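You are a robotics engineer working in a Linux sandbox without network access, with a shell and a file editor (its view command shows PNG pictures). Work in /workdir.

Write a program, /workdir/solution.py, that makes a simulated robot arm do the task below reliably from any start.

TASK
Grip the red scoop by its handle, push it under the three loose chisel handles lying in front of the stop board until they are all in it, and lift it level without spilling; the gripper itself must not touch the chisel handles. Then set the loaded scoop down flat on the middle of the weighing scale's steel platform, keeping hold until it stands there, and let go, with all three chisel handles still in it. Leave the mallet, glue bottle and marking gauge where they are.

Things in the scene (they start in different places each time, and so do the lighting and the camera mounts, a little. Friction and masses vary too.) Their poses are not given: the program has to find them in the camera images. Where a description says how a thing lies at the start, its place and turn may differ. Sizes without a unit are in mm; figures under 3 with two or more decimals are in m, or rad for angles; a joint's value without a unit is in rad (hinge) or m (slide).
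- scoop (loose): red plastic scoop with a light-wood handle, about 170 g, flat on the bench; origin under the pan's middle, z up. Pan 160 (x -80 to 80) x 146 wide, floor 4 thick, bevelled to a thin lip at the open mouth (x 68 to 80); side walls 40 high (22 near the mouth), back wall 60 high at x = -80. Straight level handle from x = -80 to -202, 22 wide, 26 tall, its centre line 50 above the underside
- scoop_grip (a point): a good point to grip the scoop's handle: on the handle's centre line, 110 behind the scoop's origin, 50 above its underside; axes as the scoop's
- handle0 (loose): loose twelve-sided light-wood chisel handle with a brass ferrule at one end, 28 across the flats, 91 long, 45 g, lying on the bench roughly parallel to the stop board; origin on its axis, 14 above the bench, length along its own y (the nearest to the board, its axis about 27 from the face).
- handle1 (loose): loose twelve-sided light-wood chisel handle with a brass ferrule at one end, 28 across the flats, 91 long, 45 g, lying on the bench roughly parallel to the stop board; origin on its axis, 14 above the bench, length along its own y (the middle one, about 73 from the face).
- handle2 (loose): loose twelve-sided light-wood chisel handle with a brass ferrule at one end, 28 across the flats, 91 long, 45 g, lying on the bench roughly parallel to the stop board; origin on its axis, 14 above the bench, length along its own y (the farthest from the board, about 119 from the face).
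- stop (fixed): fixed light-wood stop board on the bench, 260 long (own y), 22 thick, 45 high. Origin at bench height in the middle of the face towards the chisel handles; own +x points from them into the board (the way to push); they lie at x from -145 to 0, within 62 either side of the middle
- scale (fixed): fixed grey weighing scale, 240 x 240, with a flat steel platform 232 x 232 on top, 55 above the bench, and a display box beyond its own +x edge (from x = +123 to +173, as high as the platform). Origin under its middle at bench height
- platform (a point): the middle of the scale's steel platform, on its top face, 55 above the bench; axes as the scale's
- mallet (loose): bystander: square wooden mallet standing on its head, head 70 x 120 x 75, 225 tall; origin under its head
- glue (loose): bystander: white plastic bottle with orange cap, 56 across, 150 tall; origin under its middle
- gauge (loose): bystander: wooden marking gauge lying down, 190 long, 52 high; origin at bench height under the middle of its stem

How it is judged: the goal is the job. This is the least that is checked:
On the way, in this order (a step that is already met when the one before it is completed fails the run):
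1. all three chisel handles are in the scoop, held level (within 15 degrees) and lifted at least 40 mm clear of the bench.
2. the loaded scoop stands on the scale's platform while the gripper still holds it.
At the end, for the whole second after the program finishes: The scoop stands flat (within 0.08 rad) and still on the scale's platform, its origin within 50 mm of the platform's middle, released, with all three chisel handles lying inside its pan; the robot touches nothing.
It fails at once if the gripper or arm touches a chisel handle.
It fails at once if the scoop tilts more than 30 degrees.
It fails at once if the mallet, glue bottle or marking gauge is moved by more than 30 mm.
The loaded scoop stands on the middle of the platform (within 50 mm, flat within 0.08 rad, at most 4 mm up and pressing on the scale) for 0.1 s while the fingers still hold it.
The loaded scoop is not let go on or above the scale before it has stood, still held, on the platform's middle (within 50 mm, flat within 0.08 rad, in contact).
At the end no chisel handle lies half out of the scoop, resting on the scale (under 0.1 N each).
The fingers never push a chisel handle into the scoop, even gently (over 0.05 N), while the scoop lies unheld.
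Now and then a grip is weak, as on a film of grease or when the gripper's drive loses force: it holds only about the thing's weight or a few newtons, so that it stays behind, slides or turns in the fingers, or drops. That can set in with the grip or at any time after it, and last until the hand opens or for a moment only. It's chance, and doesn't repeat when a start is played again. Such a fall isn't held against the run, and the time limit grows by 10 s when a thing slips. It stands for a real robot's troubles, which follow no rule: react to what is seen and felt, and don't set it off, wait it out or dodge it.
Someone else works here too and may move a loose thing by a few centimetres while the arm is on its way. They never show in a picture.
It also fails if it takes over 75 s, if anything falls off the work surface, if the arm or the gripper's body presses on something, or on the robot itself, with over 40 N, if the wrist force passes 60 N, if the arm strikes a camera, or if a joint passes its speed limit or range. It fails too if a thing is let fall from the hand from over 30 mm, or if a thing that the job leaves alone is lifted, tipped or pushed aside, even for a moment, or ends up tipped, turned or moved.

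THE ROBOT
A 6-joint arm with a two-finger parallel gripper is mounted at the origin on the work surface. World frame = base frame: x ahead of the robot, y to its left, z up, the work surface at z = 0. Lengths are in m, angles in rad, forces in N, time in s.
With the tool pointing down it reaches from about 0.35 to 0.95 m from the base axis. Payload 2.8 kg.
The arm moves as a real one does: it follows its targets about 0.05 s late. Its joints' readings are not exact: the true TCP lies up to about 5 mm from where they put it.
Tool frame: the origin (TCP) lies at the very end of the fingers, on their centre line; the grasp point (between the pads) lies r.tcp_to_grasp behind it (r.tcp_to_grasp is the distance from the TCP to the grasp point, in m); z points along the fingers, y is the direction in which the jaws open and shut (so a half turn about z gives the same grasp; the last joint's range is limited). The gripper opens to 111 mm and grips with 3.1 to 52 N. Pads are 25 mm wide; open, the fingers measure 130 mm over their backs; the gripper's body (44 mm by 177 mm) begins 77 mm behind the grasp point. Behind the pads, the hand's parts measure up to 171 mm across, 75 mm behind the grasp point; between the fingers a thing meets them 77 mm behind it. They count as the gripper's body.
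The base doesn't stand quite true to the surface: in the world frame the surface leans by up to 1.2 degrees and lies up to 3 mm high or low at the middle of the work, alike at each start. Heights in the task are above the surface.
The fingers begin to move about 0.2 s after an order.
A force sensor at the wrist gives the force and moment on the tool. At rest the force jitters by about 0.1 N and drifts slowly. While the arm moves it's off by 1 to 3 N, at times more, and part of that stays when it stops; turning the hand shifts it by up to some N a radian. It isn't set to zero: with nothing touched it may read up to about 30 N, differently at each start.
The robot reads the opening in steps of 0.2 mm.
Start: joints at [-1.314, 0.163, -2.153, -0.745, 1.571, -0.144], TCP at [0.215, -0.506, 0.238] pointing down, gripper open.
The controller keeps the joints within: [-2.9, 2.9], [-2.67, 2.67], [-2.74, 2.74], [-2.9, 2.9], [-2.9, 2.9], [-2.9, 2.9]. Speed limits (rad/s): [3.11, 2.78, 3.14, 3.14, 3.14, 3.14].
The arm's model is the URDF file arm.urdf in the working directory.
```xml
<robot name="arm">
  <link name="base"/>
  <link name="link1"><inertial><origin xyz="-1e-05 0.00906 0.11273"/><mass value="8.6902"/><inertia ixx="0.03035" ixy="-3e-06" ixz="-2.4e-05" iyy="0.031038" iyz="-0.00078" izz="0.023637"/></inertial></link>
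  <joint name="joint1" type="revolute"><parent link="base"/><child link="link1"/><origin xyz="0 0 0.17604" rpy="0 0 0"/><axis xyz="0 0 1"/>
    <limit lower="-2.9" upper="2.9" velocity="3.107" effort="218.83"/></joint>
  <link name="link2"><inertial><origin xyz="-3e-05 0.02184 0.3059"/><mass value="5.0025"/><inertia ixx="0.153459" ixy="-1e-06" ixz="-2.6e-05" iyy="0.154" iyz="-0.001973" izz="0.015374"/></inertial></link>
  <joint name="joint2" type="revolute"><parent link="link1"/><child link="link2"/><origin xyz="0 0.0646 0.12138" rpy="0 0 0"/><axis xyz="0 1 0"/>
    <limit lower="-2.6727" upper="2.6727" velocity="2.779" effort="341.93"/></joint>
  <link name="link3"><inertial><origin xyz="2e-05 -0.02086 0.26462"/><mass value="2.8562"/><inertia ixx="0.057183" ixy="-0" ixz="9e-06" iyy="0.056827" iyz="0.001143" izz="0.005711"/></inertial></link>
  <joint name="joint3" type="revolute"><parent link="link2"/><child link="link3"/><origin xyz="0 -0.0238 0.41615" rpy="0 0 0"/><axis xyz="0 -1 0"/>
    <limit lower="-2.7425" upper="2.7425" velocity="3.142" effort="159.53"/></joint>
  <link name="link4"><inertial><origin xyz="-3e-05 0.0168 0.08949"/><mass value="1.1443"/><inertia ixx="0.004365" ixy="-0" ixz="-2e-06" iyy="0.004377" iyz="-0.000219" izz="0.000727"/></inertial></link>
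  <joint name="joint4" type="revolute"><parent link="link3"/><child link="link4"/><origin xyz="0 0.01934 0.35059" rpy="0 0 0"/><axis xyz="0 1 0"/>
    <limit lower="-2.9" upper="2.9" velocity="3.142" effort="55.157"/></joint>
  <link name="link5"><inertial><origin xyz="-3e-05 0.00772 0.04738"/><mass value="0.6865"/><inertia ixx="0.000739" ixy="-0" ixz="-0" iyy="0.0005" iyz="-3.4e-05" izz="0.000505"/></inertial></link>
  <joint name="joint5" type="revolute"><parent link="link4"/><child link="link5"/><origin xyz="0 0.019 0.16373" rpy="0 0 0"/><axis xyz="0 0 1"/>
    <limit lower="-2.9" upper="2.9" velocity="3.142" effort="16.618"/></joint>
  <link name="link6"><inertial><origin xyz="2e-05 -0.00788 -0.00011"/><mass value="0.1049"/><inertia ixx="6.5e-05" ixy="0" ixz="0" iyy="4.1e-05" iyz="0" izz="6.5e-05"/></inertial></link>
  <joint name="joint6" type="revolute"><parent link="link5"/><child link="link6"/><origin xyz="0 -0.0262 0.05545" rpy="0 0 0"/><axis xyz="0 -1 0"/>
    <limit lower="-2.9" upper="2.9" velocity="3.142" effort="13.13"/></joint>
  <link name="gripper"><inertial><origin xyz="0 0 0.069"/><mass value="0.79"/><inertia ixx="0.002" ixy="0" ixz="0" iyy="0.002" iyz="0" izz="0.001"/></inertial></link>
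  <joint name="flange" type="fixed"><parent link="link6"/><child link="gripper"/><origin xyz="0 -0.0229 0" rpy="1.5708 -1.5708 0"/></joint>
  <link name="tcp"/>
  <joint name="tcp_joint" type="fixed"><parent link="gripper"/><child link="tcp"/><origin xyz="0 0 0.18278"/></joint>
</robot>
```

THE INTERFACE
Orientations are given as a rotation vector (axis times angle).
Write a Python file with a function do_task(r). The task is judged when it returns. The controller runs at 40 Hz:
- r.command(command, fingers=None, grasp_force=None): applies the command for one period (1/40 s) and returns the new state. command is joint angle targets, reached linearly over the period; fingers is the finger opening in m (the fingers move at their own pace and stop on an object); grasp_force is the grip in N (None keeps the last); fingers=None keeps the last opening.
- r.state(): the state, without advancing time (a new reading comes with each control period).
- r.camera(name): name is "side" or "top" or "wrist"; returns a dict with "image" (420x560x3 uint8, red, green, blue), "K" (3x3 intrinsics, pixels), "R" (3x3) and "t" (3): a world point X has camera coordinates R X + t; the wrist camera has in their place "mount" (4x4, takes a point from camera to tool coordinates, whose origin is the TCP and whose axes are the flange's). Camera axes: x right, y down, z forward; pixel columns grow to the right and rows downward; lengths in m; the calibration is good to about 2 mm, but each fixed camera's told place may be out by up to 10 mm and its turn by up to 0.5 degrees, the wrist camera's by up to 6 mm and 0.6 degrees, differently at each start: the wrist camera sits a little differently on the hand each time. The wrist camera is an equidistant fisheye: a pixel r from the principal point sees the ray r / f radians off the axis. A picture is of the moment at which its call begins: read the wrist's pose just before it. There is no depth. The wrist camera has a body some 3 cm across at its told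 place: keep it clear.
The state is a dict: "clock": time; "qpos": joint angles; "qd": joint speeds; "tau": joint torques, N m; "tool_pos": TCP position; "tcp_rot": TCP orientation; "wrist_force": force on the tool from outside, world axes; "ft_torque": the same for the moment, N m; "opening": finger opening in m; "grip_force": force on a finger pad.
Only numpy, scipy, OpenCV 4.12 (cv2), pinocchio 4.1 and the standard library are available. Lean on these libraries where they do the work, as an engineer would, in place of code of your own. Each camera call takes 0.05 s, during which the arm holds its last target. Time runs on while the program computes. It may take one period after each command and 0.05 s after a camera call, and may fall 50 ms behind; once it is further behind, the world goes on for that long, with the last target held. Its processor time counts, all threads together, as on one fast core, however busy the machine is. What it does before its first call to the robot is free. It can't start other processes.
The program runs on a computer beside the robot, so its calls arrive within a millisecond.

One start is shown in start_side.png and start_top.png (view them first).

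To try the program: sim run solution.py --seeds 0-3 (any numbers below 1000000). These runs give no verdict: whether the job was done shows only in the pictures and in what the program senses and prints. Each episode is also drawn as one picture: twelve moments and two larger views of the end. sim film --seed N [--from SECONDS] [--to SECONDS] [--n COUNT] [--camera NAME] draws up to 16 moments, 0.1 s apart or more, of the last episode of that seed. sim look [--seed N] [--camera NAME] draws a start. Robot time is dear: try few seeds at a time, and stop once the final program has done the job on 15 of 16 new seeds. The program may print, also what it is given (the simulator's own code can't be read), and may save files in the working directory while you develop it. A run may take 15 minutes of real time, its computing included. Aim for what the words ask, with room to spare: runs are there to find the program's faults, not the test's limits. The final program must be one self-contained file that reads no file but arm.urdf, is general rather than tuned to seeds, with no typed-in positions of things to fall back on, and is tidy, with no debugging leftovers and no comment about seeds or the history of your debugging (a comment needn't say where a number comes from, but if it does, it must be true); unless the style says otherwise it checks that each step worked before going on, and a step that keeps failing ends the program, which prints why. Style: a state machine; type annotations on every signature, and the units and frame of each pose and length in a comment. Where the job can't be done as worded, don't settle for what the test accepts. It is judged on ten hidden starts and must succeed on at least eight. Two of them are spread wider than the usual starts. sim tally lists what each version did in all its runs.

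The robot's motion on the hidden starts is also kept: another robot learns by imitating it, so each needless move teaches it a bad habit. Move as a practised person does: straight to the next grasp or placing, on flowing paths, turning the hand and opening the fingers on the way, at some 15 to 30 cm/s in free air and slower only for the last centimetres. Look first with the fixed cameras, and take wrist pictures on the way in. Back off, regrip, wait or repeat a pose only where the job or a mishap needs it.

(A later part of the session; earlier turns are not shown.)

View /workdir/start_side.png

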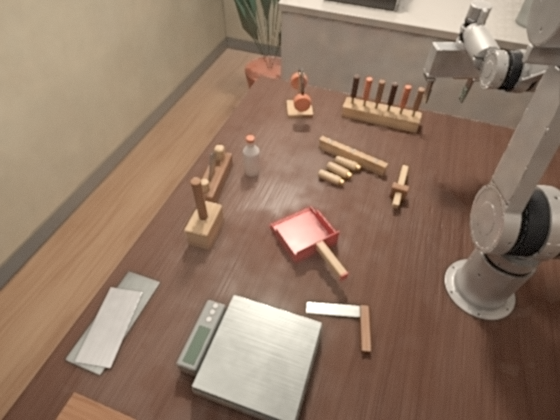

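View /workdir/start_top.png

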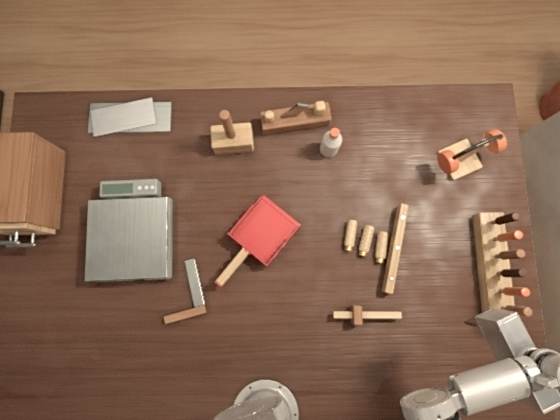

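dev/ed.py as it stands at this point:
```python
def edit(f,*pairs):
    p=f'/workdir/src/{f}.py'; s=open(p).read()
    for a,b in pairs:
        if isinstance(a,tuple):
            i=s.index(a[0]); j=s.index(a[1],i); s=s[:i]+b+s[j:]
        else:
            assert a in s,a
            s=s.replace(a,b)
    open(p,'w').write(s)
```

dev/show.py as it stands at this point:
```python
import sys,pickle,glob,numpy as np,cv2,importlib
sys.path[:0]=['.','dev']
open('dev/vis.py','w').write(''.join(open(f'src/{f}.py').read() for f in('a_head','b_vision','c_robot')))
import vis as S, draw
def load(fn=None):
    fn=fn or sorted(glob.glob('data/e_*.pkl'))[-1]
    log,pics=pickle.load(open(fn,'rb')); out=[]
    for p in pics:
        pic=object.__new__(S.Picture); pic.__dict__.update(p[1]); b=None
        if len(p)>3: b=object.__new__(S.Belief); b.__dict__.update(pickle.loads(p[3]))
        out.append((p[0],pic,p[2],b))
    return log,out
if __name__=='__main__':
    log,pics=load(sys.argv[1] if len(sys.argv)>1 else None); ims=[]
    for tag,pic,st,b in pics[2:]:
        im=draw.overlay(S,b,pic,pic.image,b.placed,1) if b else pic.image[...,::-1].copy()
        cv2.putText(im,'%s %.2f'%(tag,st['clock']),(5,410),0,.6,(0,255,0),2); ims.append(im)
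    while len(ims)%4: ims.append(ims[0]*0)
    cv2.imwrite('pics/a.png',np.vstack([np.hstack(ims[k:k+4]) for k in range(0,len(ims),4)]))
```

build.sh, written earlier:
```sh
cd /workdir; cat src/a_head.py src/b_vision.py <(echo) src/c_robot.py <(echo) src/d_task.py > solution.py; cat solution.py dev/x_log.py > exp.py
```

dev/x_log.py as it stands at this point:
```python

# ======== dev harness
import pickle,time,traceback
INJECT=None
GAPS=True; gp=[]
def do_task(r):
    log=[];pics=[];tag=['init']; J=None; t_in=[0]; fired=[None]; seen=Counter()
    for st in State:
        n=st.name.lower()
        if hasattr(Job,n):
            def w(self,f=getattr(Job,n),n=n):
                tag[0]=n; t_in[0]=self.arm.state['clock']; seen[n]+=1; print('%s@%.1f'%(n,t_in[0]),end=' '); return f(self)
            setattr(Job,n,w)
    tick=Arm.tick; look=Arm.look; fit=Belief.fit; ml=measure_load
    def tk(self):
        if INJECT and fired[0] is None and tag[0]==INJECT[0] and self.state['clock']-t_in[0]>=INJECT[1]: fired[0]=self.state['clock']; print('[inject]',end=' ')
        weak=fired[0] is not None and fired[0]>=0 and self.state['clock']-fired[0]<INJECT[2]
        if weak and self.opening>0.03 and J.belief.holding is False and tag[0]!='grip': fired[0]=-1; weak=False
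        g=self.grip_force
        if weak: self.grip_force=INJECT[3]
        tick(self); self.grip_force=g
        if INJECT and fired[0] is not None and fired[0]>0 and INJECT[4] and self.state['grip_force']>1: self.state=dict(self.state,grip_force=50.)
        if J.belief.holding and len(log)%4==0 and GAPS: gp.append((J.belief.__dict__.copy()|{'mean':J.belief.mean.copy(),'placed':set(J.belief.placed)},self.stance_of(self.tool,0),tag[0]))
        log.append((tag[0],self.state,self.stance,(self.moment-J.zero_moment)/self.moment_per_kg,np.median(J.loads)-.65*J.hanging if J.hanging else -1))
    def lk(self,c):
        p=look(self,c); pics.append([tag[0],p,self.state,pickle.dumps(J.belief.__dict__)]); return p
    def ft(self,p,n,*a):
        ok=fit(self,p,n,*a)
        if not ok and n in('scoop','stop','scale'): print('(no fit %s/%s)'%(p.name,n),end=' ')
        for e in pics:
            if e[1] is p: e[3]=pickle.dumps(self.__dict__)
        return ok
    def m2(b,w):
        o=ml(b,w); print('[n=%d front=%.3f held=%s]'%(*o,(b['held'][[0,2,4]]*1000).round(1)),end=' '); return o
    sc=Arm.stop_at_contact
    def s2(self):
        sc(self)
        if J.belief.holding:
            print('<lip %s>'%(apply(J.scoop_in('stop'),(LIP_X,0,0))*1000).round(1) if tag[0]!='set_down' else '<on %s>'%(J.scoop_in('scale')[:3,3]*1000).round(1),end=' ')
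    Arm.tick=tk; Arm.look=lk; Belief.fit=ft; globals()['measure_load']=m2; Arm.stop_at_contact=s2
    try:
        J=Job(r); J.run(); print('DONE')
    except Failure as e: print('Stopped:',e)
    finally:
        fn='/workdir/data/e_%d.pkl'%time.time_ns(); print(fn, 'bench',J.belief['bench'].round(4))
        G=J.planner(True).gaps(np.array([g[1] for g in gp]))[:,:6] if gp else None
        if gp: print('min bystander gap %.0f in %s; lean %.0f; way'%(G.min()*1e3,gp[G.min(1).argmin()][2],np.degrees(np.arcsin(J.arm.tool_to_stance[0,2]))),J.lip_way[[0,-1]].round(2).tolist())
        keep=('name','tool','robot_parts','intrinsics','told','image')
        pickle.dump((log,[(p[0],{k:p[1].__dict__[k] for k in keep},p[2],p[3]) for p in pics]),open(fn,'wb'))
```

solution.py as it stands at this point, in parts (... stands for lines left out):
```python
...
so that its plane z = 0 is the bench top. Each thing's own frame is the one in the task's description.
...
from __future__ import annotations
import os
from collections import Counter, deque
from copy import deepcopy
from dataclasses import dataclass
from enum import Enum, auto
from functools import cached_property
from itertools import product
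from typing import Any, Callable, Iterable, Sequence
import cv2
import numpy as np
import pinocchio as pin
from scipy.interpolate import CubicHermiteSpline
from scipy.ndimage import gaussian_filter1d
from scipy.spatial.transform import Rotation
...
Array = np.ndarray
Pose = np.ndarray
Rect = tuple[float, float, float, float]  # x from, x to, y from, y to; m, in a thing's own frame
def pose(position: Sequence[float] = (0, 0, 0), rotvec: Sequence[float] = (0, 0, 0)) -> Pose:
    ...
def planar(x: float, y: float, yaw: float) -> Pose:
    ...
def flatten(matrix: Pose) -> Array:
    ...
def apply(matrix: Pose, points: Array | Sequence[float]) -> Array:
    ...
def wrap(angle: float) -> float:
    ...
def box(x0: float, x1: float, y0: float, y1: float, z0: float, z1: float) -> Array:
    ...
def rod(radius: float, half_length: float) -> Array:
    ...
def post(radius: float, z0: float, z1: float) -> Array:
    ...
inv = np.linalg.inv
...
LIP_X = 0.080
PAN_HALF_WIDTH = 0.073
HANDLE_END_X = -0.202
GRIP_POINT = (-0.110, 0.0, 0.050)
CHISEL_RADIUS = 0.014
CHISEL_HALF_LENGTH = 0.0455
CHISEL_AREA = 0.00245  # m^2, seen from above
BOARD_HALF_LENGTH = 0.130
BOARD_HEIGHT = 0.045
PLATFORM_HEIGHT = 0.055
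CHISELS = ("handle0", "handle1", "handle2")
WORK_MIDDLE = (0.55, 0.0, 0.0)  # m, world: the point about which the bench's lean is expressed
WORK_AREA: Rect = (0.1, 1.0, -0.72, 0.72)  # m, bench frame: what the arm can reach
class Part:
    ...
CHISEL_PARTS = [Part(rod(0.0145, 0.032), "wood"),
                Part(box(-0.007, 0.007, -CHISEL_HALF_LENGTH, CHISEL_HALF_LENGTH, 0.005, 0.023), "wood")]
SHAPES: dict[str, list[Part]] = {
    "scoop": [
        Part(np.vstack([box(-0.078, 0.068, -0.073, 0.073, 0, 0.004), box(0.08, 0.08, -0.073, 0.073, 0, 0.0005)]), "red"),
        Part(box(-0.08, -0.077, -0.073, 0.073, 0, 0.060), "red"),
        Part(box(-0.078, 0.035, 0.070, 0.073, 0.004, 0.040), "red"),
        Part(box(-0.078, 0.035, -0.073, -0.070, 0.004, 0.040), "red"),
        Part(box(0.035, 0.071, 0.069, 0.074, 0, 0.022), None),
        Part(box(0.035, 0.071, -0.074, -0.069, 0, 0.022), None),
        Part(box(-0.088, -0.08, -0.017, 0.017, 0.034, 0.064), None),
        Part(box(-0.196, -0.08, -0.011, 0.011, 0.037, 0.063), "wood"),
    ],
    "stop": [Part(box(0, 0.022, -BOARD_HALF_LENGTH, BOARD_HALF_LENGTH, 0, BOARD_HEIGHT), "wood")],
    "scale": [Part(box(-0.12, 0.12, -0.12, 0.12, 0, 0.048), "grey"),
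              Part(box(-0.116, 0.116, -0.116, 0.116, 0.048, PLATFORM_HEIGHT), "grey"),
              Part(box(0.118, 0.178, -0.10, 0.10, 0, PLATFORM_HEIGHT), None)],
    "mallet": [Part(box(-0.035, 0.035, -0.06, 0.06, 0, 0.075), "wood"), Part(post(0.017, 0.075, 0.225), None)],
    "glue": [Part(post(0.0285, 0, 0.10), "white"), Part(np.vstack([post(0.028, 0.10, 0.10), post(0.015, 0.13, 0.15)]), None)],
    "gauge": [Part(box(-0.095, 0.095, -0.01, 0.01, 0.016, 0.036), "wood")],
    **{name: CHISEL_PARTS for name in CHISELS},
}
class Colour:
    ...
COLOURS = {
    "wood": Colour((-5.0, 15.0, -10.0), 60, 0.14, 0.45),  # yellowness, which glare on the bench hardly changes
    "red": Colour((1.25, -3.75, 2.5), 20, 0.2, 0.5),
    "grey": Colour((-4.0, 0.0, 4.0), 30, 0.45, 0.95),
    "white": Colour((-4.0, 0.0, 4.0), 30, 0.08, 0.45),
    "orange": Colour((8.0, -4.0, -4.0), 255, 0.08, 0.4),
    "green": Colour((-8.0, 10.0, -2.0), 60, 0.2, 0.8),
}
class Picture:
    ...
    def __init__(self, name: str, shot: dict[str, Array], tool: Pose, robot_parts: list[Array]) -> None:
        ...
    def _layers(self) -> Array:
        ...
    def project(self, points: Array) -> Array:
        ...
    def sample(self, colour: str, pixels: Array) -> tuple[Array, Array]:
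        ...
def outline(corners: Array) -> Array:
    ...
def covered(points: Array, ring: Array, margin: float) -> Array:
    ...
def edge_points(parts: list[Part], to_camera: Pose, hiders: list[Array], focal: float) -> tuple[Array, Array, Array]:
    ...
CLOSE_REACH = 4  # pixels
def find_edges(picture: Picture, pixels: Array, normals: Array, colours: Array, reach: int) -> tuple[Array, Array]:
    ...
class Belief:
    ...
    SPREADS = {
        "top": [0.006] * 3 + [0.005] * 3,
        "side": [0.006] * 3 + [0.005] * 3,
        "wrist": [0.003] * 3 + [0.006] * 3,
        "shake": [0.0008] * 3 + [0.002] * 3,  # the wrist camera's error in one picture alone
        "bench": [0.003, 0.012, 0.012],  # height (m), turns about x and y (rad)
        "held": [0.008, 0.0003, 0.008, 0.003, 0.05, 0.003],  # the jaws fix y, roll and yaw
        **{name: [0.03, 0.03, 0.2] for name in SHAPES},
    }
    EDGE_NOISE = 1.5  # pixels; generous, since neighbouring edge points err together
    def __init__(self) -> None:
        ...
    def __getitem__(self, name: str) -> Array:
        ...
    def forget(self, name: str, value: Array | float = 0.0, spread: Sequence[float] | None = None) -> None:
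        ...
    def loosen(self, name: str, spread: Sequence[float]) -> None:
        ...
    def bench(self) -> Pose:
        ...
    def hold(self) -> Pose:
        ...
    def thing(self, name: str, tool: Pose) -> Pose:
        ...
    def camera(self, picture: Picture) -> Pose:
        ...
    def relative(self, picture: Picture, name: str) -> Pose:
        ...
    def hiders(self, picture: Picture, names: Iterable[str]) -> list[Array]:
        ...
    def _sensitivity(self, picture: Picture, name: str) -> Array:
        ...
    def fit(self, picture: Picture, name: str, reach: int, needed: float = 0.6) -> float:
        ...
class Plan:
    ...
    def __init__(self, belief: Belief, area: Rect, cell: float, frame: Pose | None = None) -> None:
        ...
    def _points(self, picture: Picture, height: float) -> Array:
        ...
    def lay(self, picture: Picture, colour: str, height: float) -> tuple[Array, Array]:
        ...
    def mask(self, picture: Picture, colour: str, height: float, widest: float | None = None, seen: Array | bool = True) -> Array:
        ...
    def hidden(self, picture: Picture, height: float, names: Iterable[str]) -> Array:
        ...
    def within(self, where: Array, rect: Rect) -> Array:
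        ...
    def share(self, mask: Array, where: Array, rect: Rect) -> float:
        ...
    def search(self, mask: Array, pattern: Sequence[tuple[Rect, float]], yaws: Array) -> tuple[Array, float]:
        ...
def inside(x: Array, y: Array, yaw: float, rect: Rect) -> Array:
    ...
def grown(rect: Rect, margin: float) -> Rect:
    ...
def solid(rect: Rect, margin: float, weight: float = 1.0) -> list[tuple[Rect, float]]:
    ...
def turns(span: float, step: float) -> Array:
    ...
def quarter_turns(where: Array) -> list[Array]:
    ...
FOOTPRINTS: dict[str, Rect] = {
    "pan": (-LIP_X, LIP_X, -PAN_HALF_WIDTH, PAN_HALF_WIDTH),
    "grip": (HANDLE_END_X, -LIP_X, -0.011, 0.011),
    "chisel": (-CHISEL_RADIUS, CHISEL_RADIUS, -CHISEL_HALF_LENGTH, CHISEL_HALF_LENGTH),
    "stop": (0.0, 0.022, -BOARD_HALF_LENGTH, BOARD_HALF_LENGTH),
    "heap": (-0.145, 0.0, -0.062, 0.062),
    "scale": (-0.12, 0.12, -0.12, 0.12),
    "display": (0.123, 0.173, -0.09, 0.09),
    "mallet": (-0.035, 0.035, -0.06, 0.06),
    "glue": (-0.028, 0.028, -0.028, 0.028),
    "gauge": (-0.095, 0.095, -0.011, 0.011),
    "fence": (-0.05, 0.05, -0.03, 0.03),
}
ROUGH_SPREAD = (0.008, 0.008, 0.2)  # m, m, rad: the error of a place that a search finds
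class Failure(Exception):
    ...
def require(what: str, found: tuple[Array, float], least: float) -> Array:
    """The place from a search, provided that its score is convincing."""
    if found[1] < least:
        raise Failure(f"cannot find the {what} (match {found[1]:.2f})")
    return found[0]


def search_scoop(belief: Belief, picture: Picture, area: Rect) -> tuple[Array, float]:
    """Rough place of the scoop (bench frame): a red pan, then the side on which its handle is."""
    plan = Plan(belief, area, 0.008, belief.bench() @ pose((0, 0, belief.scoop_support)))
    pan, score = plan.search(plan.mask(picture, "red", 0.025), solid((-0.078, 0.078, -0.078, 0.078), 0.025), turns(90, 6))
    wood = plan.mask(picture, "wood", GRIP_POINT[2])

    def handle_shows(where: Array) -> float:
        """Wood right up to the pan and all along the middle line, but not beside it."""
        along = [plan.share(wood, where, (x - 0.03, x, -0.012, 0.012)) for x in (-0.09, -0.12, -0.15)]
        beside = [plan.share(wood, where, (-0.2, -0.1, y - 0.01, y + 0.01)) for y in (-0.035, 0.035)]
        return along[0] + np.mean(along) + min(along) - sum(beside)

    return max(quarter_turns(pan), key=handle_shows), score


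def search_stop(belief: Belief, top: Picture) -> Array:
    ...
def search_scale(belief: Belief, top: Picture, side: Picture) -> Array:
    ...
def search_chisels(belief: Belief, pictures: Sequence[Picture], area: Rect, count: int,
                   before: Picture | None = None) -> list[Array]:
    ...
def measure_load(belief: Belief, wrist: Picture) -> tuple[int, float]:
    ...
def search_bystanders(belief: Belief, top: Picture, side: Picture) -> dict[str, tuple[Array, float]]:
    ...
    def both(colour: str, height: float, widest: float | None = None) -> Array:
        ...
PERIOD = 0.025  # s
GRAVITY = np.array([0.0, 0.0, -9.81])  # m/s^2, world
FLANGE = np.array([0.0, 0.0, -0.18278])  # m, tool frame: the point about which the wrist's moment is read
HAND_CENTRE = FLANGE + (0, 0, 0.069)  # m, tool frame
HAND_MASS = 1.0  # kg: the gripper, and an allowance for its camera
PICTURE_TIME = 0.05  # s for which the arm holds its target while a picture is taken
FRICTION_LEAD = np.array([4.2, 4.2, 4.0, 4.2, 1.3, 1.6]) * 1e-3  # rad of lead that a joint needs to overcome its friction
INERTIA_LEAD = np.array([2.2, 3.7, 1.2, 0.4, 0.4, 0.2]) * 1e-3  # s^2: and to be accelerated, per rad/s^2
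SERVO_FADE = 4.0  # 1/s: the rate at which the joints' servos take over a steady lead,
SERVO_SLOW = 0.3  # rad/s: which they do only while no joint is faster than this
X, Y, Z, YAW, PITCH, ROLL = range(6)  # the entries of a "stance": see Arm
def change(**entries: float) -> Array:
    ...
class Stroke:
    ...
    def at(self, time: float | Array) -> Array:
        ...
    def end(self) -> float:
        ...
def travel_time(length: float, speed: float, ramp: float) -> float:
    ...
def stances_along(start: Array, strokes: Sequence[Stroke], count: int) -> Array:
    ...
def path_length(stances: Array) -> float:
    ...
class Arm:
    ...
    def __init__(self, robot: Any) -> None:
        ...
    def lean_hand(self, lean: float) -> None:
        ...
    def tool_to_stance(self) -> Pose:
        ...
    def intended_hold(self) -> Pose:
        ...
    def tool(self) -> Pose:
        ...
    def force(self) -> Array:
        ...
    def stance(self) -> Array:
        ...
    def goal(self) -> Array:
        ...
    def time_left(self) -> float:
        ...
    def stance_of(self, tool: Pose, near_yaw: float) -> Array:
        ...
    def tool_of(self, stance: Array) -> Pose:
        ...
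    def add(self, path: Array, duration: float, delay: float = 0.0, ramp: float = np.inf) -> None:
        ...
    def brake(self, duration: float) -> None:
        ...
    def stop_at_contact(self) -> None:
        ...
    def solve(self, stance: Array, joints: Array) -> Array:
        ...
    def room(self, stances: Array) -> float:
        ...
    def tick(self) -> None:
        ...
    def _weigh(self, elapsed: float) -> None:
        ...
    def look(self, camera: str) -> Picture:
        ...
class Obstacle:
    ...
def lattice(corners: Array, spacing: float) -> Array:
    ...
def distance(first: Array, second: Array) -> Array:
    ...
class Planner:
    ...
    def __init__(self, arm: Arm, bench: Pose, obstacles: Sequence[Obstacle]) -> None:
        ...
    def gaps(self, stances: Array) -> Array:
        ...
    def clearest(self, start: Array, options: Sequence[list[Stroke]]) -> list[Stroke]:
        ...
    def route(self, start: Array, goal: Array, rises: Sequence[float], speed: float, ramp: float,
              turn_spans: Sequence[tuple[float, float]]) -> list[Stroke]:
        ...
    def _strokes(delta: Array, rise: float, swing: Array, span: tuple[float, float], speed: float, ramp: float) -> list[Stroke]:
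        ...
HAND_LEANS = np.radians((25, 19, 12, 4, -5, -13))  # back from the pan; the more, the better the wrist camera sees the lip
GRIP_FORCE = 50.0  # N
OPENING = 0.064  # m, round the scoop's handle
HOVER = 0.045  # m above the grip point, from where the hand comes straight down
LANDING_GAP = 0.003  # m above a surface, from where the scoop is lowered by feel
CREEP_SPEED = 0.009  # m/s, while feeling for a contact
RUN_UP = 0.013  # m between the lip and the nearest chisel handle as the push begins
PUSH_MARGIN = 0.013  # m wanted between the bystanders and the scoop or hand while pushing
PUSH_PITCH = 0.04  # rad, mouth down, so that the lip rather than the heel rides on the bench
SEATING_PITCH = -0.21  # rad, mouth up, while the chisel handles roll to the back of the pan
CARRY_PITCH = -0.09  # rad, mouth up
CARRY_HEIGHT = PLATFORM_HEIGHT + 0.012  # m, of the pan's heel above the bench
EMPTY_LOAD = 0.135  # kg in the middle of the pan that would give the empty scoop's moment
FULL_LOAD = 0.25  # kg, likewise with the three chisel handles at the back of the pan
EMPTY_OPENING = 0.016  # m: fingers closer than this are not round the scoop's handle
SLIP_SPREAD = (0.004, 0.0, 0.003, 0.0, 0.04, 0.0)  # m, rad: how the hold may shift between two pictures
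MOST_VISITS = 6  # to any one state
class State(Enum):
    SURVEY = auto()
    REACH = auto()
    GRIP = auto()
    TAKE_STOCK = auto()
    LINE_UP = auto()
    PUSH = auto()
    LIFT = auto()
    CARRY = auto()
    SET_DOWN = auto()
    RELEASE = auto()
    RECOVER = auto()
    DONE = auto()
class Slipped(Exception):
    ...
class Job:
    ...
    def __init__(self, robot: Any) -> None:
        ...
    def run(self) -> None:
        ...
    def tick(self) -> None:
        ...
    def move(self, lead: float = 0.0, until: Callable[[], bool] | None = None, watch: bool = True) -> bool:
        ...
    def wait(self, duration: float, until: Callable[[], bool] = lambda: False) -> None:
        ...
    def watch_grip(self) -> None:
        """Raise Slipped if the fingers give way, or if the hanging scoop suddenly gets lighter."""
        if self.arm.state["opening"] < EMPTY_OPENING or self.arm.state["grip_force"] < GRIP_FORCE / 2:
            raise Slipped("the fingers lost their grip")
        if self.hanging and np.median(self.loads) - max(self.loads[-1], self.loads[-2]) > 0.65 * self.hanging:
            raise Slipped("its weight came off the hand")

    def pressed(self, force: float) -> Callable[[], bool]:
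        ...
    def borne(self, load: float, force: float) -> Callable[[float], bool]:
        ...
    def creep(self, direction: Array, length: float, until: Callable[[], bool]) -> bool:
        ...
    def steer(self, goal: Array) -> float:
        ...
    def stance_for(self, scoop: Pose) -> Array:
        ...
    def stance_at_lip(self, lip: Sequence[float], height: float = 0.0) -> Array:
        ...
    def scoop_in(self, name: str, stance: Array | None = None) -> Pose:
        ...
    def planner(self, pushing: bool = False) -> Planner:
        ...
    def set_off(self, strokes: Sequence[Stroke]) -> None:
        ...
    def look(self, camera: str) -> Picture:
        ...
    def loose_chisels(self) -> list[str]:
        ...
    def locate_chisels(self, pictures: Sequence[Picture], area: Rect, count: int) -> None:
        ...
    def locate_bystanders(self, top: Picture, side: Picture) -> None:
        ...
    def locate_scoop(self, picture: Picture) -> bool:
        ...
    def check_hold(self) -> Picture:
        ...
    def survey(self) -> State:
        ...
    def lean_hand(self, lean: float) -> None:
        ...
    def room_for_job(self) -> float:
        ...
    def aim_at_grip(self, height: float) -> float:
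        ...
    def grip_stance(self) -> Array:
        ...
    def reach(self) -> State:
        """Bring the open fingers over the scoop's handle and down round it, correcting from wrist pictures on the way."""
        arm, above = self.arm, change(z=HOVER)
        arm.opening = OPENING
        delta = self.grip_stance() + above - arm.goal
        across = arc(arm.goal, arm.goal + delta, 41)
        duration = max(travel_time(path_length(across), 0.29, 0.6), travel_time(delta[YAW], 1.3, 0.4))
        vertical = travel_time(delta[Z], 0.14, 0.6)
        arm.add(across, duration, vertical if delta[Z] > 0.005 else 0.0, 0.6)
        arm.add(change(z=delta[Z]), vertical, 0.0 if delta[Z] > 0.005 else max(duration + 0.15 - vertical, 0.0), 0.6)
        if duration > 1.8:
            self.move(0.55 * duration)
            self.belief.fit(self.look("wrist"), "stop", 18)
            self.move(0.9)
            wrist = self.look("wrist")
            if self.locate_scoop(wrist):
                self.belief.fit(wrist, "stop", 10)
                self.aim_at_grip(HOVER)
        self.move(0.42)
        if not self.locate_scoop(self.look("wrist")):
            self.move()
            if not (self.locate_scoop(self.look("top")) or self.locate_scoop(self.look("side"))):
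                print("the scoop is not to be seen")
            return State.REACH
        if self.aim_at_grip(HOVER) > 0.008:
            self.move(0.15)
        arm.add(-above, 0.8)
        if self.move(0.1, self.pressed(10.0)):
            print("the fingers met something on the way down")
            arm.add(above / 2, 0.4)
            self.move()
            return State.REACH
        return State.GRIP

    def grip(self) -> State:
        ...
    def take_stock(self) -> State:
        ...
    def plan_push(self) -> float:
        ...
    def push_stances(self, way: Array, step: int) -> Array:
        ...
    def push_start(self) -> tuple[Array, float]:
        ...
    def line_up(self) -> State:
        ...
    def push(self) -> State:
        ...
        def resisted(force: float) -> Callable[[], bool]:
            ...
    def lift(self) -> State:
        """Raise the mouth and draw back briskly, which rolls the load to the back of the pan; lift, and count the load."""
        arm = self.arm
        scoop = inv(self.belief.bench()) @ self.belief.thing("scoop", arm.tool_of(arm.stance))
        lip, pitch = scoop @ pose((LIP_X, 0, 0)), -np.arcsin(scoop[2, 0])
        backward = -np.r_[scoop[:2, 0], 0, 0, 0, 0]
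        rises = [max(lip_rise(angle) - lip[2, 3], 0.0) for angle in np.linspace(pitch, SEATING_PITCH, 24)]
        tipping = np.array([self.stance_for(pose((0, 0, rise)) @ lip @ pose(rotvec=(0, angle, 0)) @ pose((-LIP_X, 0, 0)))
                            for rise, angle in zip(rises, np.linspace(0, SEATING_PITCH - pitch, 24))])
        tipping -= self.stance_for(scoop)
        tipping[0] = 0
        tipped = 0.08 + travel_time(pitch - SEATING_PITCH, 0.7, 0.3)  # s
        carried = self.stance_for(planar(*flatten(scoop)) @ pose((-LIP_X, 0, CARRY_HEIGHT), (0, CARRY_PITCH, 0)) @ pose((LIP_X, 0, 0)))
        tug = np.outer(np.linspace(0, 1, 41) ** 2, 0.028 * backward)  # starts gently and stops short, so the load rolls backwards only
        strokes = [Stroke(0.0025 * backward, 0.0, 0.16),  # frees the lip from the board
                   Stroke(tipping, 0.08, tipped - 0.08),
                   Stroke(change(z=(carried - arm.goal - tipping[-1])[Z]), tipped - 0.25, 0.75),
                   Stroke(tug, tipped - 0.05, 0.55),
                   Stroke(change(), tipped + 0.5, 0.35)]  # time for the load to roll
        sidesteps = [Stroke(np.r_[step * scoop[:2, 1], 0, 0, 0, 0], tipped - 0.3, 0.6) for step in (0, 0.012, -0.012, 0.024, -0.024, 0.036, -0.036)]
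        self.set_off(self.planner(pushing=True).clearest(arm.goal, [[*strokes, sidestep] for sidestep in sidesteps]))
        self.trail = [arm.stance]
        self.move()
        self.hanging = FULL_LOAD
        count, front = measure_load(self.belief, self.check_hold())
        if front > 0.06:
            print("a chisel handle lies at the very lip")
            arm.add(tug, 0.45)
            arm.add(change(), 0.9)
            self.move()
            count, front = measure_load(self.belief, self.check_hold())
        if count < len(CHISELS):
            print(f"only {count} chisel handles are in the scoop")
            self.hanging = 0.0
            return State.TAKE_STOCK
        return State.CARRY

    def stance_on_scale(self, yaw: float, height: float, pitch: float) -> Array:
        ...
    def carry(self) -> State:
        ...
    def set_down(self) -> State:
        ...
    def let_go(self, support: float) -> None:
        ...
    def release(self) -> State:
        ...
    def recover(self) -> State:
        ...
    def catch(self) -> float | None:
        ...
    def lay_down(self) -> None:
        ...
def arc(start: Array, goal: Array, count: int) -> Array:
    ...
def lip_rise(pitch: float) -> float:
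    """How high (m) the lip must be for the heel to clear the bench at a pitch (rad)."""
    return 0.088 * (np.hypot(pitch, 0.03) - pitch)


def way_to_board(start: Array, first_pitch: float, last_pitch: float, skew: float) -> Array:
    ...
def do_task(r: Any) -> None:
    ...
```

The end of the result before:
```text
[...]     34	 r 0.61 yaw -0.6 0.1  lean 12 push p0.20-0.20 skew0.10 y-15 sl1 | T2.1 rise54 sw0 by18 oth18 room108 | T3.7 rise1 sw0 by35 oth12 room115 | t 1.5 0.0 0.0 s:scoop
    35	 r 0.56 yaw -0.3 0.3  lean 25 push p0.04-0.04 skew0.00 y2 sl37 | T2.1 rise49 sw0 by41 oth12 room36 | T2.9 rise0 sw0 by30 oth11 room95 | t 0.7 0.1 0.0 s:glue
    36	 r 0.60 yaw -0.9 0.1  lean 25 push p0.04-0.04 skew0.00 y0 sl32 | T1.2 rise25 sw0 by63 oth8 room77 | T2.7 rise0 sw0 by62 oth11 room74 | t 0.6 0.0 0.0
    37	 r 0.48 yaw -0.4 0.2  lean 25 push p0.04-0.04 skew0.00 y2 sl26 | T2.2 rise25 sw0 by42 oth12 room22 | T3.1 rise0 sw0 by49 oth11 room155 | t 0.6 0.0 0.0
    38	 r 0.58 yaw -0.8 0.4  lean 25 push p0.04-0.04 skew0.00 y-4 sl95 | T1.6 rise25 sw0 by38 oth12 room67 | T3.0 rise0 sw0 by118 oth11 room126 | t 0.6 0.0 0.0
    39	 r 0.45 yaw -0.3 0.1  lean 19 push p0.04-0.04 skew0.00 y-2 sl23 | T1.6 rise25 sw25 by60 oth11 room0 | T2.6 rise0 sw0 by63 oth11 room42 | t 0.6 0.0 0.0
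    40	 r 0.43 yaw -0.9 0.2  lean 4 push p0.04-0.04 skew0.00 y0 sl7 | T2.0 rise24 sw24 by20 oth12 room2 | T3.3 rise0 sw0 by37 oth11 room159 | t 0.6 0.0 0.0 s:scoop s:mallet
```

```bash
cd /workdir; python - <<'E'
import sys; sys.path.insert(0,'dev')
from ed import edit
edit('d_task',
(('        rises = [max(lip_rise','        tipped = 0.08'),'''        tipping = np.array([self.stance_for(pose((0, 0, lip_rise(angle))) @ lip @ pose(rotvec=(0, angle - pitch, 0)) @ pose((-LIP_X, 0, 0)))
                            for angle in np.linspace(pitch, SEATING_PITCH, 24)])
        tipping -= tipping[0]
'''),
(('        tug = np.outer','        sidesteps ='),'''        speeds = 1 - np.cos(np.interp(np.linspace(0, 1, 61), (0, 0.66, 1), (0, np.pi, 2 * np.pi)))
        tug = np.outer(speeds.cumsum() / speeds.sum(), 0.032 * backward)  # starts gently and stops short: the load rolls backwards only
        freeing = 0.0025 * backward + change(z=0.002)
        strokes = [Stroke(freeing, 0.0, 0.2),
                   Stroke(tipping, 0.08, tipped - 0.08),
                   Stroke(change(z=(carried - arm.goal - freeing - tipping[-1])[Z]), tipped - 0.22, 0.75),
                   Stroke(tug, tipped - 0.05, 0.48, PERIOD),
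                   Stroke(change(), tipped + 0.43, 0.35)]  # time for the load to roll
'''),
('arm.add(tug, 0.45)','arm.add(tug, 0.42, 0.0, PERIOD)'),
('0.088 * (np.hypot(pitch, 0.03) - pitch)','0.088 * (np.hypot(pitch, 0.02) - pitch)'),
)
E
bash dev/build.sh; sim run exp.py --seeds 7,28,33,16 2>&1 | cut -c1-900
```

```text
seed 7: ran (18.48 s, 0.88 s of it while the program computed)
  peaks (forces smoothed over 0.04 s; joint_speed as a share of its limit): {'wrist_N': 6.48, 'joint_speed': 0.54}
  printed:
    survey@0.0 reach@0.0 grip@4.1 take_stock@4.7 [n=0 front=-0.080 held=[-0.2  0.3  0.3]] line_up@4.7 <lip [-1.492e+02 -6.700e+00  1.000e-01]> push@7.6 <lip [ 4.1 -6.7 -1.5]> lift@10.4 [n=3 front=0.010 held=[-1.1 -0.2 18.1]] carry@11.9 set_down@14.9 <on [ 0.9  0.1 56.9]> [n=3 front=0.008 held=[-1.6  0.5 22.3]] release@16.0 [n=3 front=0.008 held=[-1.4  0.4 22.7]] DONE
    /workdir/data/e_1799221403548668158.pkl bench [ 0.003  -0.0069 -0.0017]
    min bystander gap 15 in lift; lean 25; way [[-0.15, -0.01, 0.0, 0.04], [-0.0, -0.01, 0.0, 0.04]]
seed 28: ran (19.65 s, 1.5 s of it while the program computed)
  peaks (forces smoothed over 0.04 s; joint_speed as a share of its limit): {'wrist_N': 6.75, 'joint_speed': 0.28}
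  printed:
    survey@0.0 reach@0.0 grip@5.2 take_stock@5.8 [n=0 front=-0.080 held=[ 0.8 -1.  -2.4]] line_up@5.8 <lip [-164.    -5.    -0.9]> push@8.7 <lip [-0.8 -4.9 -2.6]> lift@11.2 [n=3 front=0.008 held=[-2.  -1.4  3.1]] carry@12.9 (no fit wrist/scale) set_down@16.3 <on [-0.3 -1.  56. ]> [n=3 front=0.008 held=[-2.1 -1.   2.6]] release@17.2 [n=3 front=0.008 held=[-2.1 -1.   2.8]] DONE
    /workdir/data/e_1799221403323902252.pkl bench [ 0.0013 -0.0081 -0.0056]
    min bystander gap 6 in lift; lean 19; way [[-0.16, -0.01, 0.3, 0.2], [-0.0, -0.01, 0.0, 0.2]]
seed 33: ran (21.95 s, 1.52 s of it while the program computed)
  peaks (forces smoothed over 0.04 s; joint_speed as a share of its limit): {'wrist_N': 14.9, 'joint_speed': 0.55}; upsets: ['scoop was moved 18 mm at 3.5 s']
  printed:
    survey@0.0 (no fit side/scoop) reach@0.0 (no fit wrist/scoop) (no fit wrist/scoop) grip@5.0 take_stock@5.6 [n=0 front=-0.080 held=[0.3 0.9 4.3]] line_up@5.6 7.1 s: the scoop slipped in LINE_UP: its weight came off the hand
    recover@7.1 grip@8.6 take_stock@9.2 [n=0 front=-0.080 held=[-0.1  1.3  1.2]] line_up@9.2 <lip [-156.4  -13.6   -1. ]> push@11.3 <lip [ -2.5 -13.4  -2.9]> lift@13.6 [n=3 front=0.010 held=[-3.5  1.5  6.3]] carry@15.3 set_down@18.6 <on [ 0.7 -0.2 57.6]> [n=3 front=0.008 held=[-3.5  1.8  4.4]] release@19.5 [n=3 front=0.008 held=[-3.3  1.9  6. ]] DONE
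    /workdir/data/e_1799221433176676744.pkl bench [ 0.0016 -0.0065 -0.0042]
    min bystander gap 12 in push; lean 12; way [[-0.16, -0.01, 0.1, 0.2], [-0.0, -0.01, 0.0, 0.2]]
seed 16: ran (18.43 s, 0.86 s of it while the program computed)
  peaks (forces smoothed over 0.04 s; joint_speed as a share of its limit): {'wrist_N': 10.27, 'joint_speed': 0.53}; upsets: ['scoop was moved 20 mm at 1.9 s']
  printed:
    survey@0.0 reach@0.0 grip@3.5 take_stock@4.1 [n=0 front=-0.080 held=[ 0.4 -0.3 -4.6]] line_up@4.1 5.3 s: the scoop slipped in LINE_UP: the fingers lost their grip
    recover@5.3 grip@6.7 take_stock@7.3 [n=0 front=-0.080 held=[-1.8  0.7 -4.9]] line_up@7.3 <lip [-1.55e+02 -9.80e+00  1.00e-01]> push@8.5 <lip [-2.7 -9.5 -1.7]> lift@10.7 [n=3 front=0.012 held=[-1.9  0.9  1.6]] carry@12.2 set_down@15.1 <on [ 0.3 -0.6 57. ]> [n=3 front=0.010 held=[-2.5  1.2 -1. ]] release@16.0 [n=3 front=0.008 held=[-2.3  1.1  0.1]] DONE
    /workdir/data/e_1799221405665042686.pkl bench [ 0.0029 -0.007  -0.0055]
    min bystander gap 14 in push; lean 19; way [[-0.15, -0.01, 0.0, 0.1], [-0.0, -0.01, 0.0, 0.04]]
seed 7 drawn, picture: /workdir/pics/film_65_7.png
seed 16 drawn, picture: /workdir/pics/film_65_16.png
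seed 28 drawn, picture: /workdir/pics/film_65_28.png
seed 33 drawn, picture: /workdir/pics/film_65_33.png
4 run
```

```bash
cd /workdir; sim tally | tail -4; python dev/plot.py data/e_1799221433176676744.pkl; python dev/show.py data/e_1799221433176676744.pkl;python -c "
import cv2;i=cv2.imread('pics/a.png');cv2.imwrite('pics/a.png',i[:420*2])"; python - <<'E'
import sys; sys.path.insert(0,'dev')
import show,numpy as np
for f,a,b in (('1799221433176676744',6.85,7.3),('1799221405665042686',5.1,5.5)):
  log,p=show.load('data/e_%s.pkl'%f)
  for l in log:
    s=l[1]
    if a<s['clock']<b: print('%.3f'%s['clock'],l[0],'g %.1f load %.2f'%(s['grip_force'],l[3]),l[2][[2,3,4]].round(3))
E
```

View /workdir/pics/b.png

View /workdir/pics/a.png

```text
version 9, exp.py: 4 runs, on seeds 1,4,24,26; peak wrist force 18 N, highest fall 0 mm, largest shift of a thing to be left alone 0 mm
version 10, exp.py: 4 runs, on seeds 7,24,28,39; peak wrist force 15 N, highest fall 29 mm, largest shift of a thing to be left alone 0 mm
version 11, exp.py: 4 runs, on seeds 7,16,28,33; peak wrist force 15 N, highest fall 0 mm, largest shift of a thing to be left alone 0 mm
The program as it stands hasn't run.
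6.858 line_up g 49.9 load 0.14 [ 1.050e-01 -1.279e+00 -1.000e-03]
6.883 line_up g 49.9 load 0.16 [ 1.050e-01 -1.321e+00  1.000e-03]
6.908 line_up g 49.9 load 0.13 [ 0.105 -1.363  0.004]
6.933 line_up g 49.9 load 0.13 [ 0.105 -1.404  0.007]
6.958 line_up g 49.9 load 0.10 [ 0.105 -1.445  0.01 ]
6.983 line_up g 49.9 load 0.11 [ 0.105 -1.484  0.015]
7.008 line_up g 49.9 load 0.14 [ 0.105 -1.521  0.02 ]
7.033 line_up g 49.9 load 0.14 [ 0.105 -1.557  0.025]
7.058 line_up g 49.9 load 0.14 [ 0.105 -1.591  0.031]
7.083 line_up g 49.9 load 0.13 [ 0.105 -1.622  0.037]
7.108 line_up g 50.0 load 0.02 [ 0.105 -1.651  0.044]
7.133 line_up g 35.5 load 0.03 [ 0.105 -1.677  0.051]
7.158 recover g 31.6 load 0.02 [ 0.105 -1.7    0.058]
7.183 recover g 30.4 load -0.04 [ 0.104 -1.722  0.065]
7.208 recover g 29.9 load -0.06 [ 0.102 -1.74   0.07 ]
7.233 recover g 29.8 load 0.18 [ 0.098 -1.754  0.074]
7.258 recover g 29.7 load 0.06 [ 0.094 -1.764  0.077]
7.283 recover g 29.7 load 0.03 [ 0.088 -1.769  0.079]
5.125 line_up g 49.9 load 0.21 [ 0.098 -1.231  0.066]
5.150 line_up g 49.9 load 0.21 [ 0.098 -1.259  0.071]
5.175 line_up g 49.9 load 0.21 [ 0.098 -1.288  0.075]
5.200 line_up g 49.9 load 0.21 [ 0.098 -1.317  0.079]
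5.225 line_up g 49.9 load 0.25 [ 0.098 -1.346  0.084]
5.250 line_up g 49.9 load 0.24 [ 0.098 -1.375  0.088]
5.275 line_up g 29.1 load 0.12 [ 0.098 -1.403  0.092]
5.300 line_up g 19.8 load 0.11 [ 0.098 -1.432  0.097]
5.325 recover g 17.4 load 0.13 [ 0.098 -1.459  0.101]
5.350 recover g 50.0 load 0.18 [ 0.097 -1.484  0.105]
5.375 recover g 50.0 load -0.53 [ 0.095 -1.506  0.108]
5.400 recover g 50.0 load -0.80 [ 0.092 -1.523  0.111]
5.425 recover g 50.0 load -0.58 [ 0.087 -1.534  0.112]
5.450 recover g 50.0 load -0.35 [ 0.081 -1.54   0.113]
5.475 recover g 50.0 load -0.30 [ 0.076 -1.543  0.113]
```

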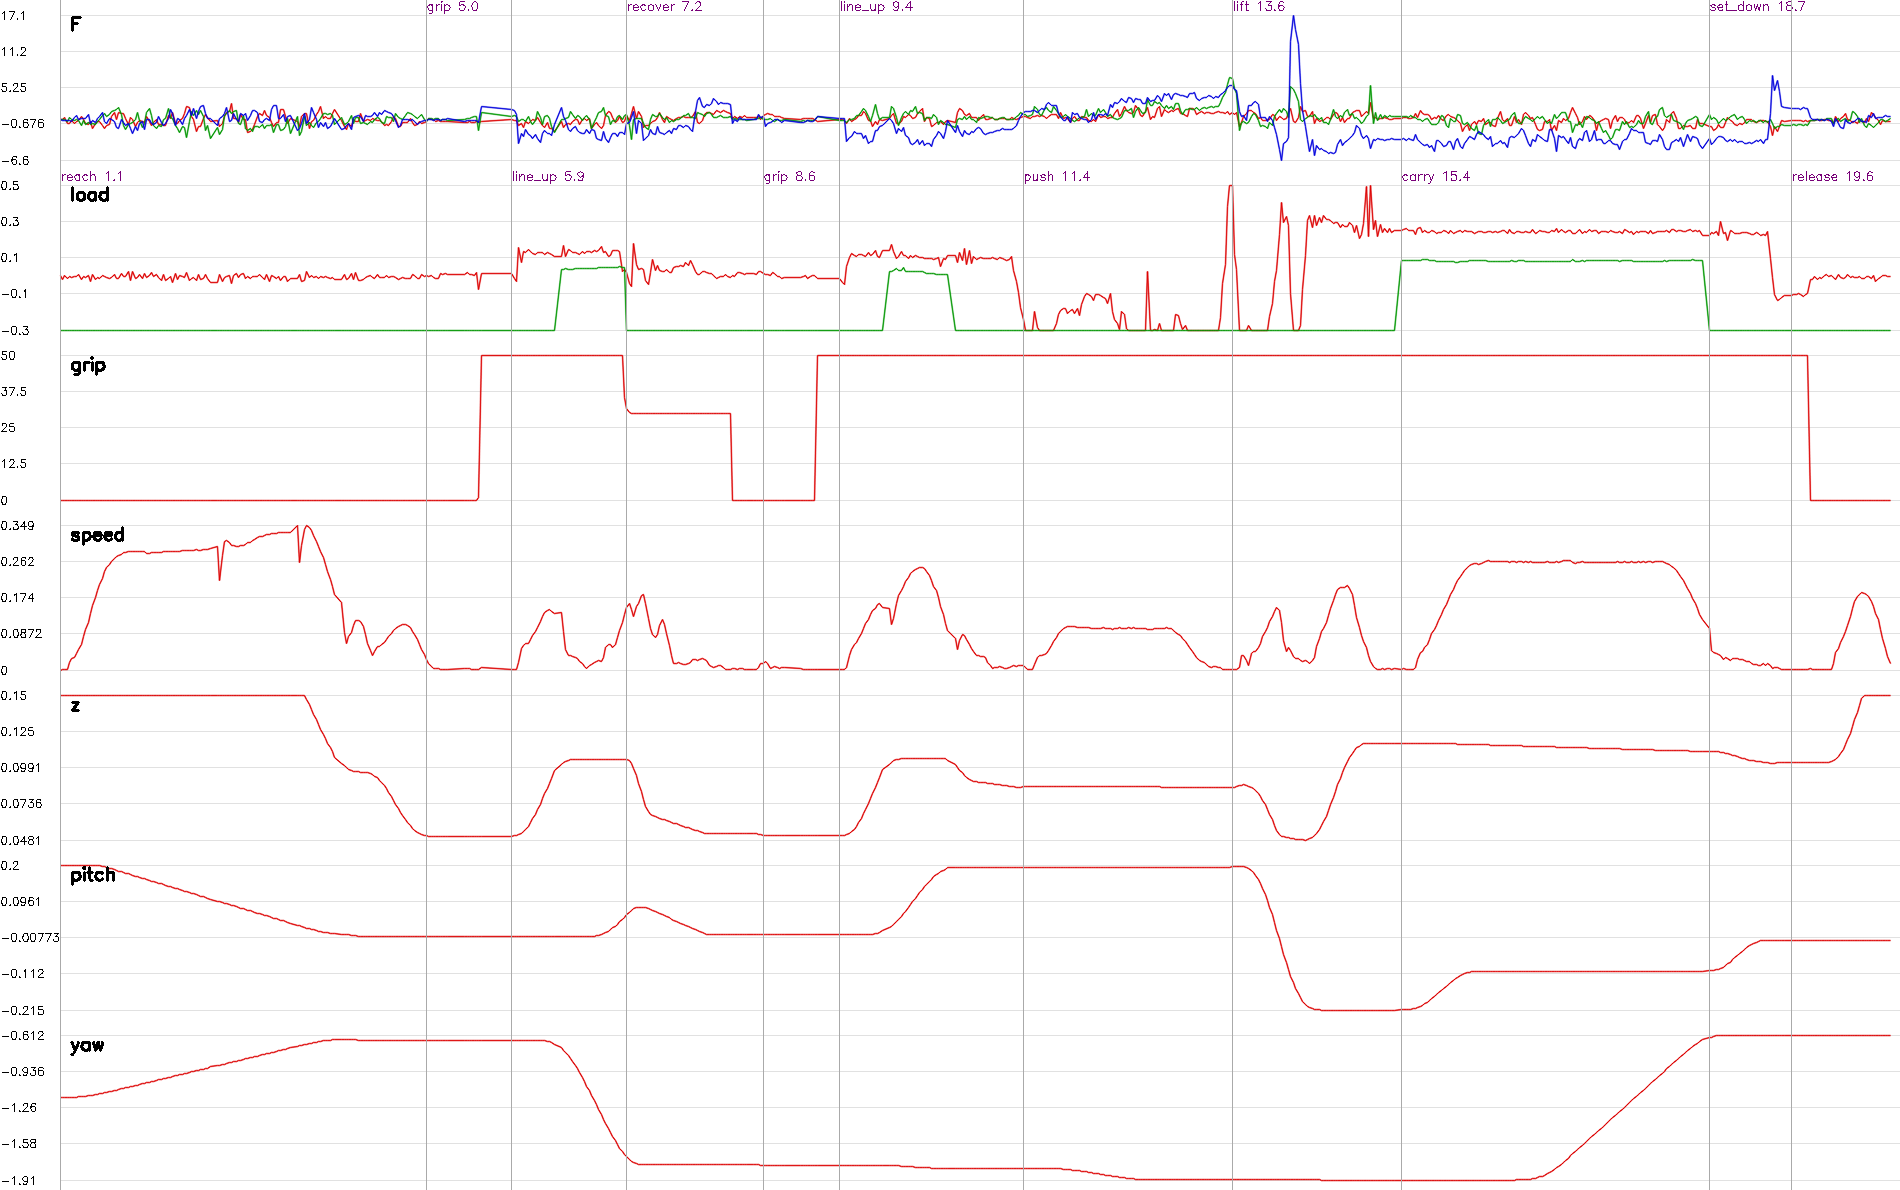

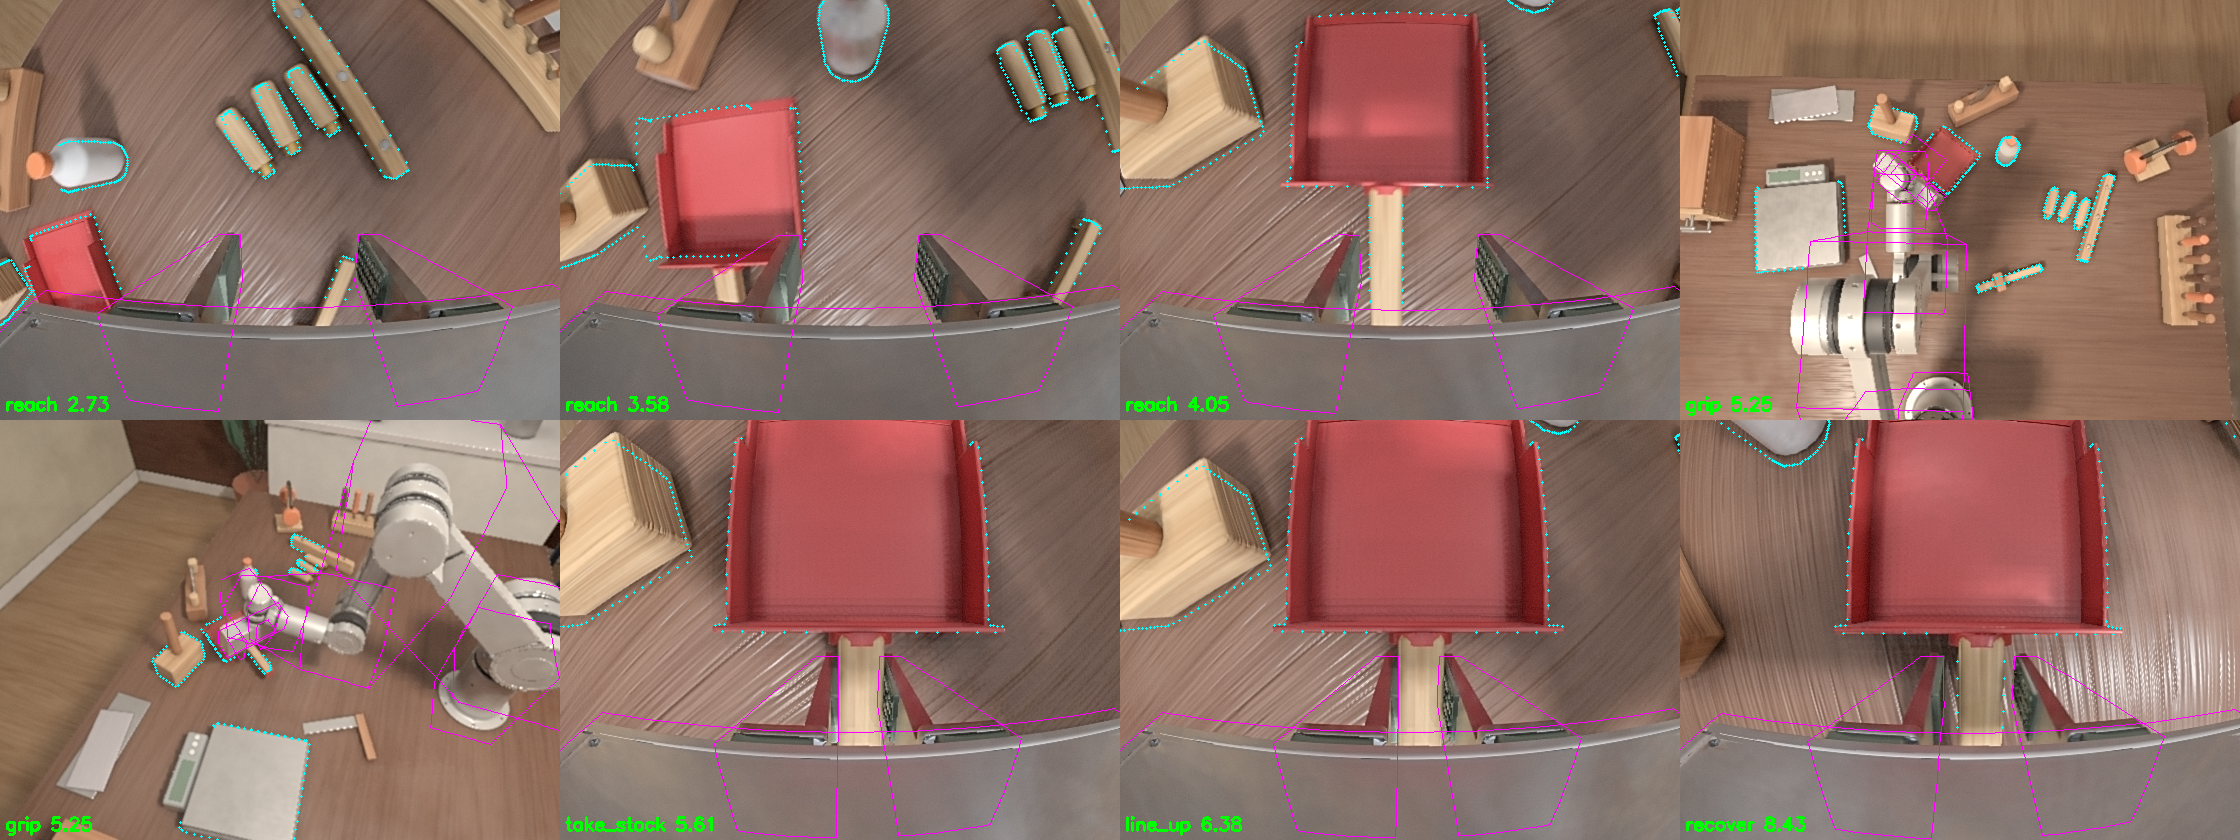

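```bash
cd /workdir; python - <<'E'
import sys; sys.path.insert(0,'dev')
from ed import edit
edit('b_vision',
('''def search_scoop(belief: Belief, picture: Picture, area: Rect) -> tuple[Array, float]:
    """Rough place of the scoop (bench frame): a red pan, then the side on which its handle is."""''','''def search_scoop(belief: Belief, picture: Picture, area: Rect) -> tuple[Array, float]:
    """Rough place of the scoop (bench frame): a red pan, facing about as before or else away from its handle."""'''),
('''    wood = plan.mask(picture, "wood", GRIP_POINT[2])
''','''    if "scoop" in belief.placed:
        return min(quarter_turns(pan), key=lambda where: abs(wrap(where[2] - belief["scoop"][2]))), score
    wood = plan.mask(picture, "wood", GRIP_POINT[2])
'''))
edit('d_task',
('np.hypot(pitch, 0.02)','np.hypot(pitch, 0.05)'),
('["grip_force"] < GRIP_FORCE / 2','["grip_force"] < 0.72 * GRIP_FORCE'),
('''        arm.add(-above, 0.8)
''','''        arm.add(-above, 0.8)
        self.move(0.62)
        if self.locate_scoop(self.look("wrist")) and self.steer(self.grip_stance()) > 0.009:
            print("the scoop has just been moved")
            arm.brake(0.15)
            return State.REACH
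'''),
)
E
bash dev/build.sh; cat > dev/inj.sh <<'E'
#!/bin/bash
# usage: inj.sh "seed:INJECT" ...
cd /workdir; k=0
for a in "$@"; do k=$((k+1)); sed "s/^INJECT=None/INJECT=${a#*:}/" exp.py > inj$k.py; (sim run inj$k.py --seeds ${a%%:*} > inj$k.log 2>&1 &) ; done
sleep 5; while pgrep -f "sim run inj" >/dev/null; do sleep 2; done
k=0; for a in "$@"; do k=$((k+1)); echo "== $a"; cut -c1-1200 inj$k.log; rm inj$k.py inj$k.log; done
E
bash dev/inj.sh "5:('carry',0.4,99,3.1,1)" "6:('carry',1.3,99,3.1,1)" "9:('carry',0.8,0.1,3.1,1)" "10:('push',0.8,99,3.1,1)"
```

```text
== 5:('carry',0.4,99,3.1,1)
== 6:('carry',1.3,99,3.1,1)
== 9:('carry',0.8,0.1,3.1,1)
== 10:('push',0.8,99,3.1,1)
```

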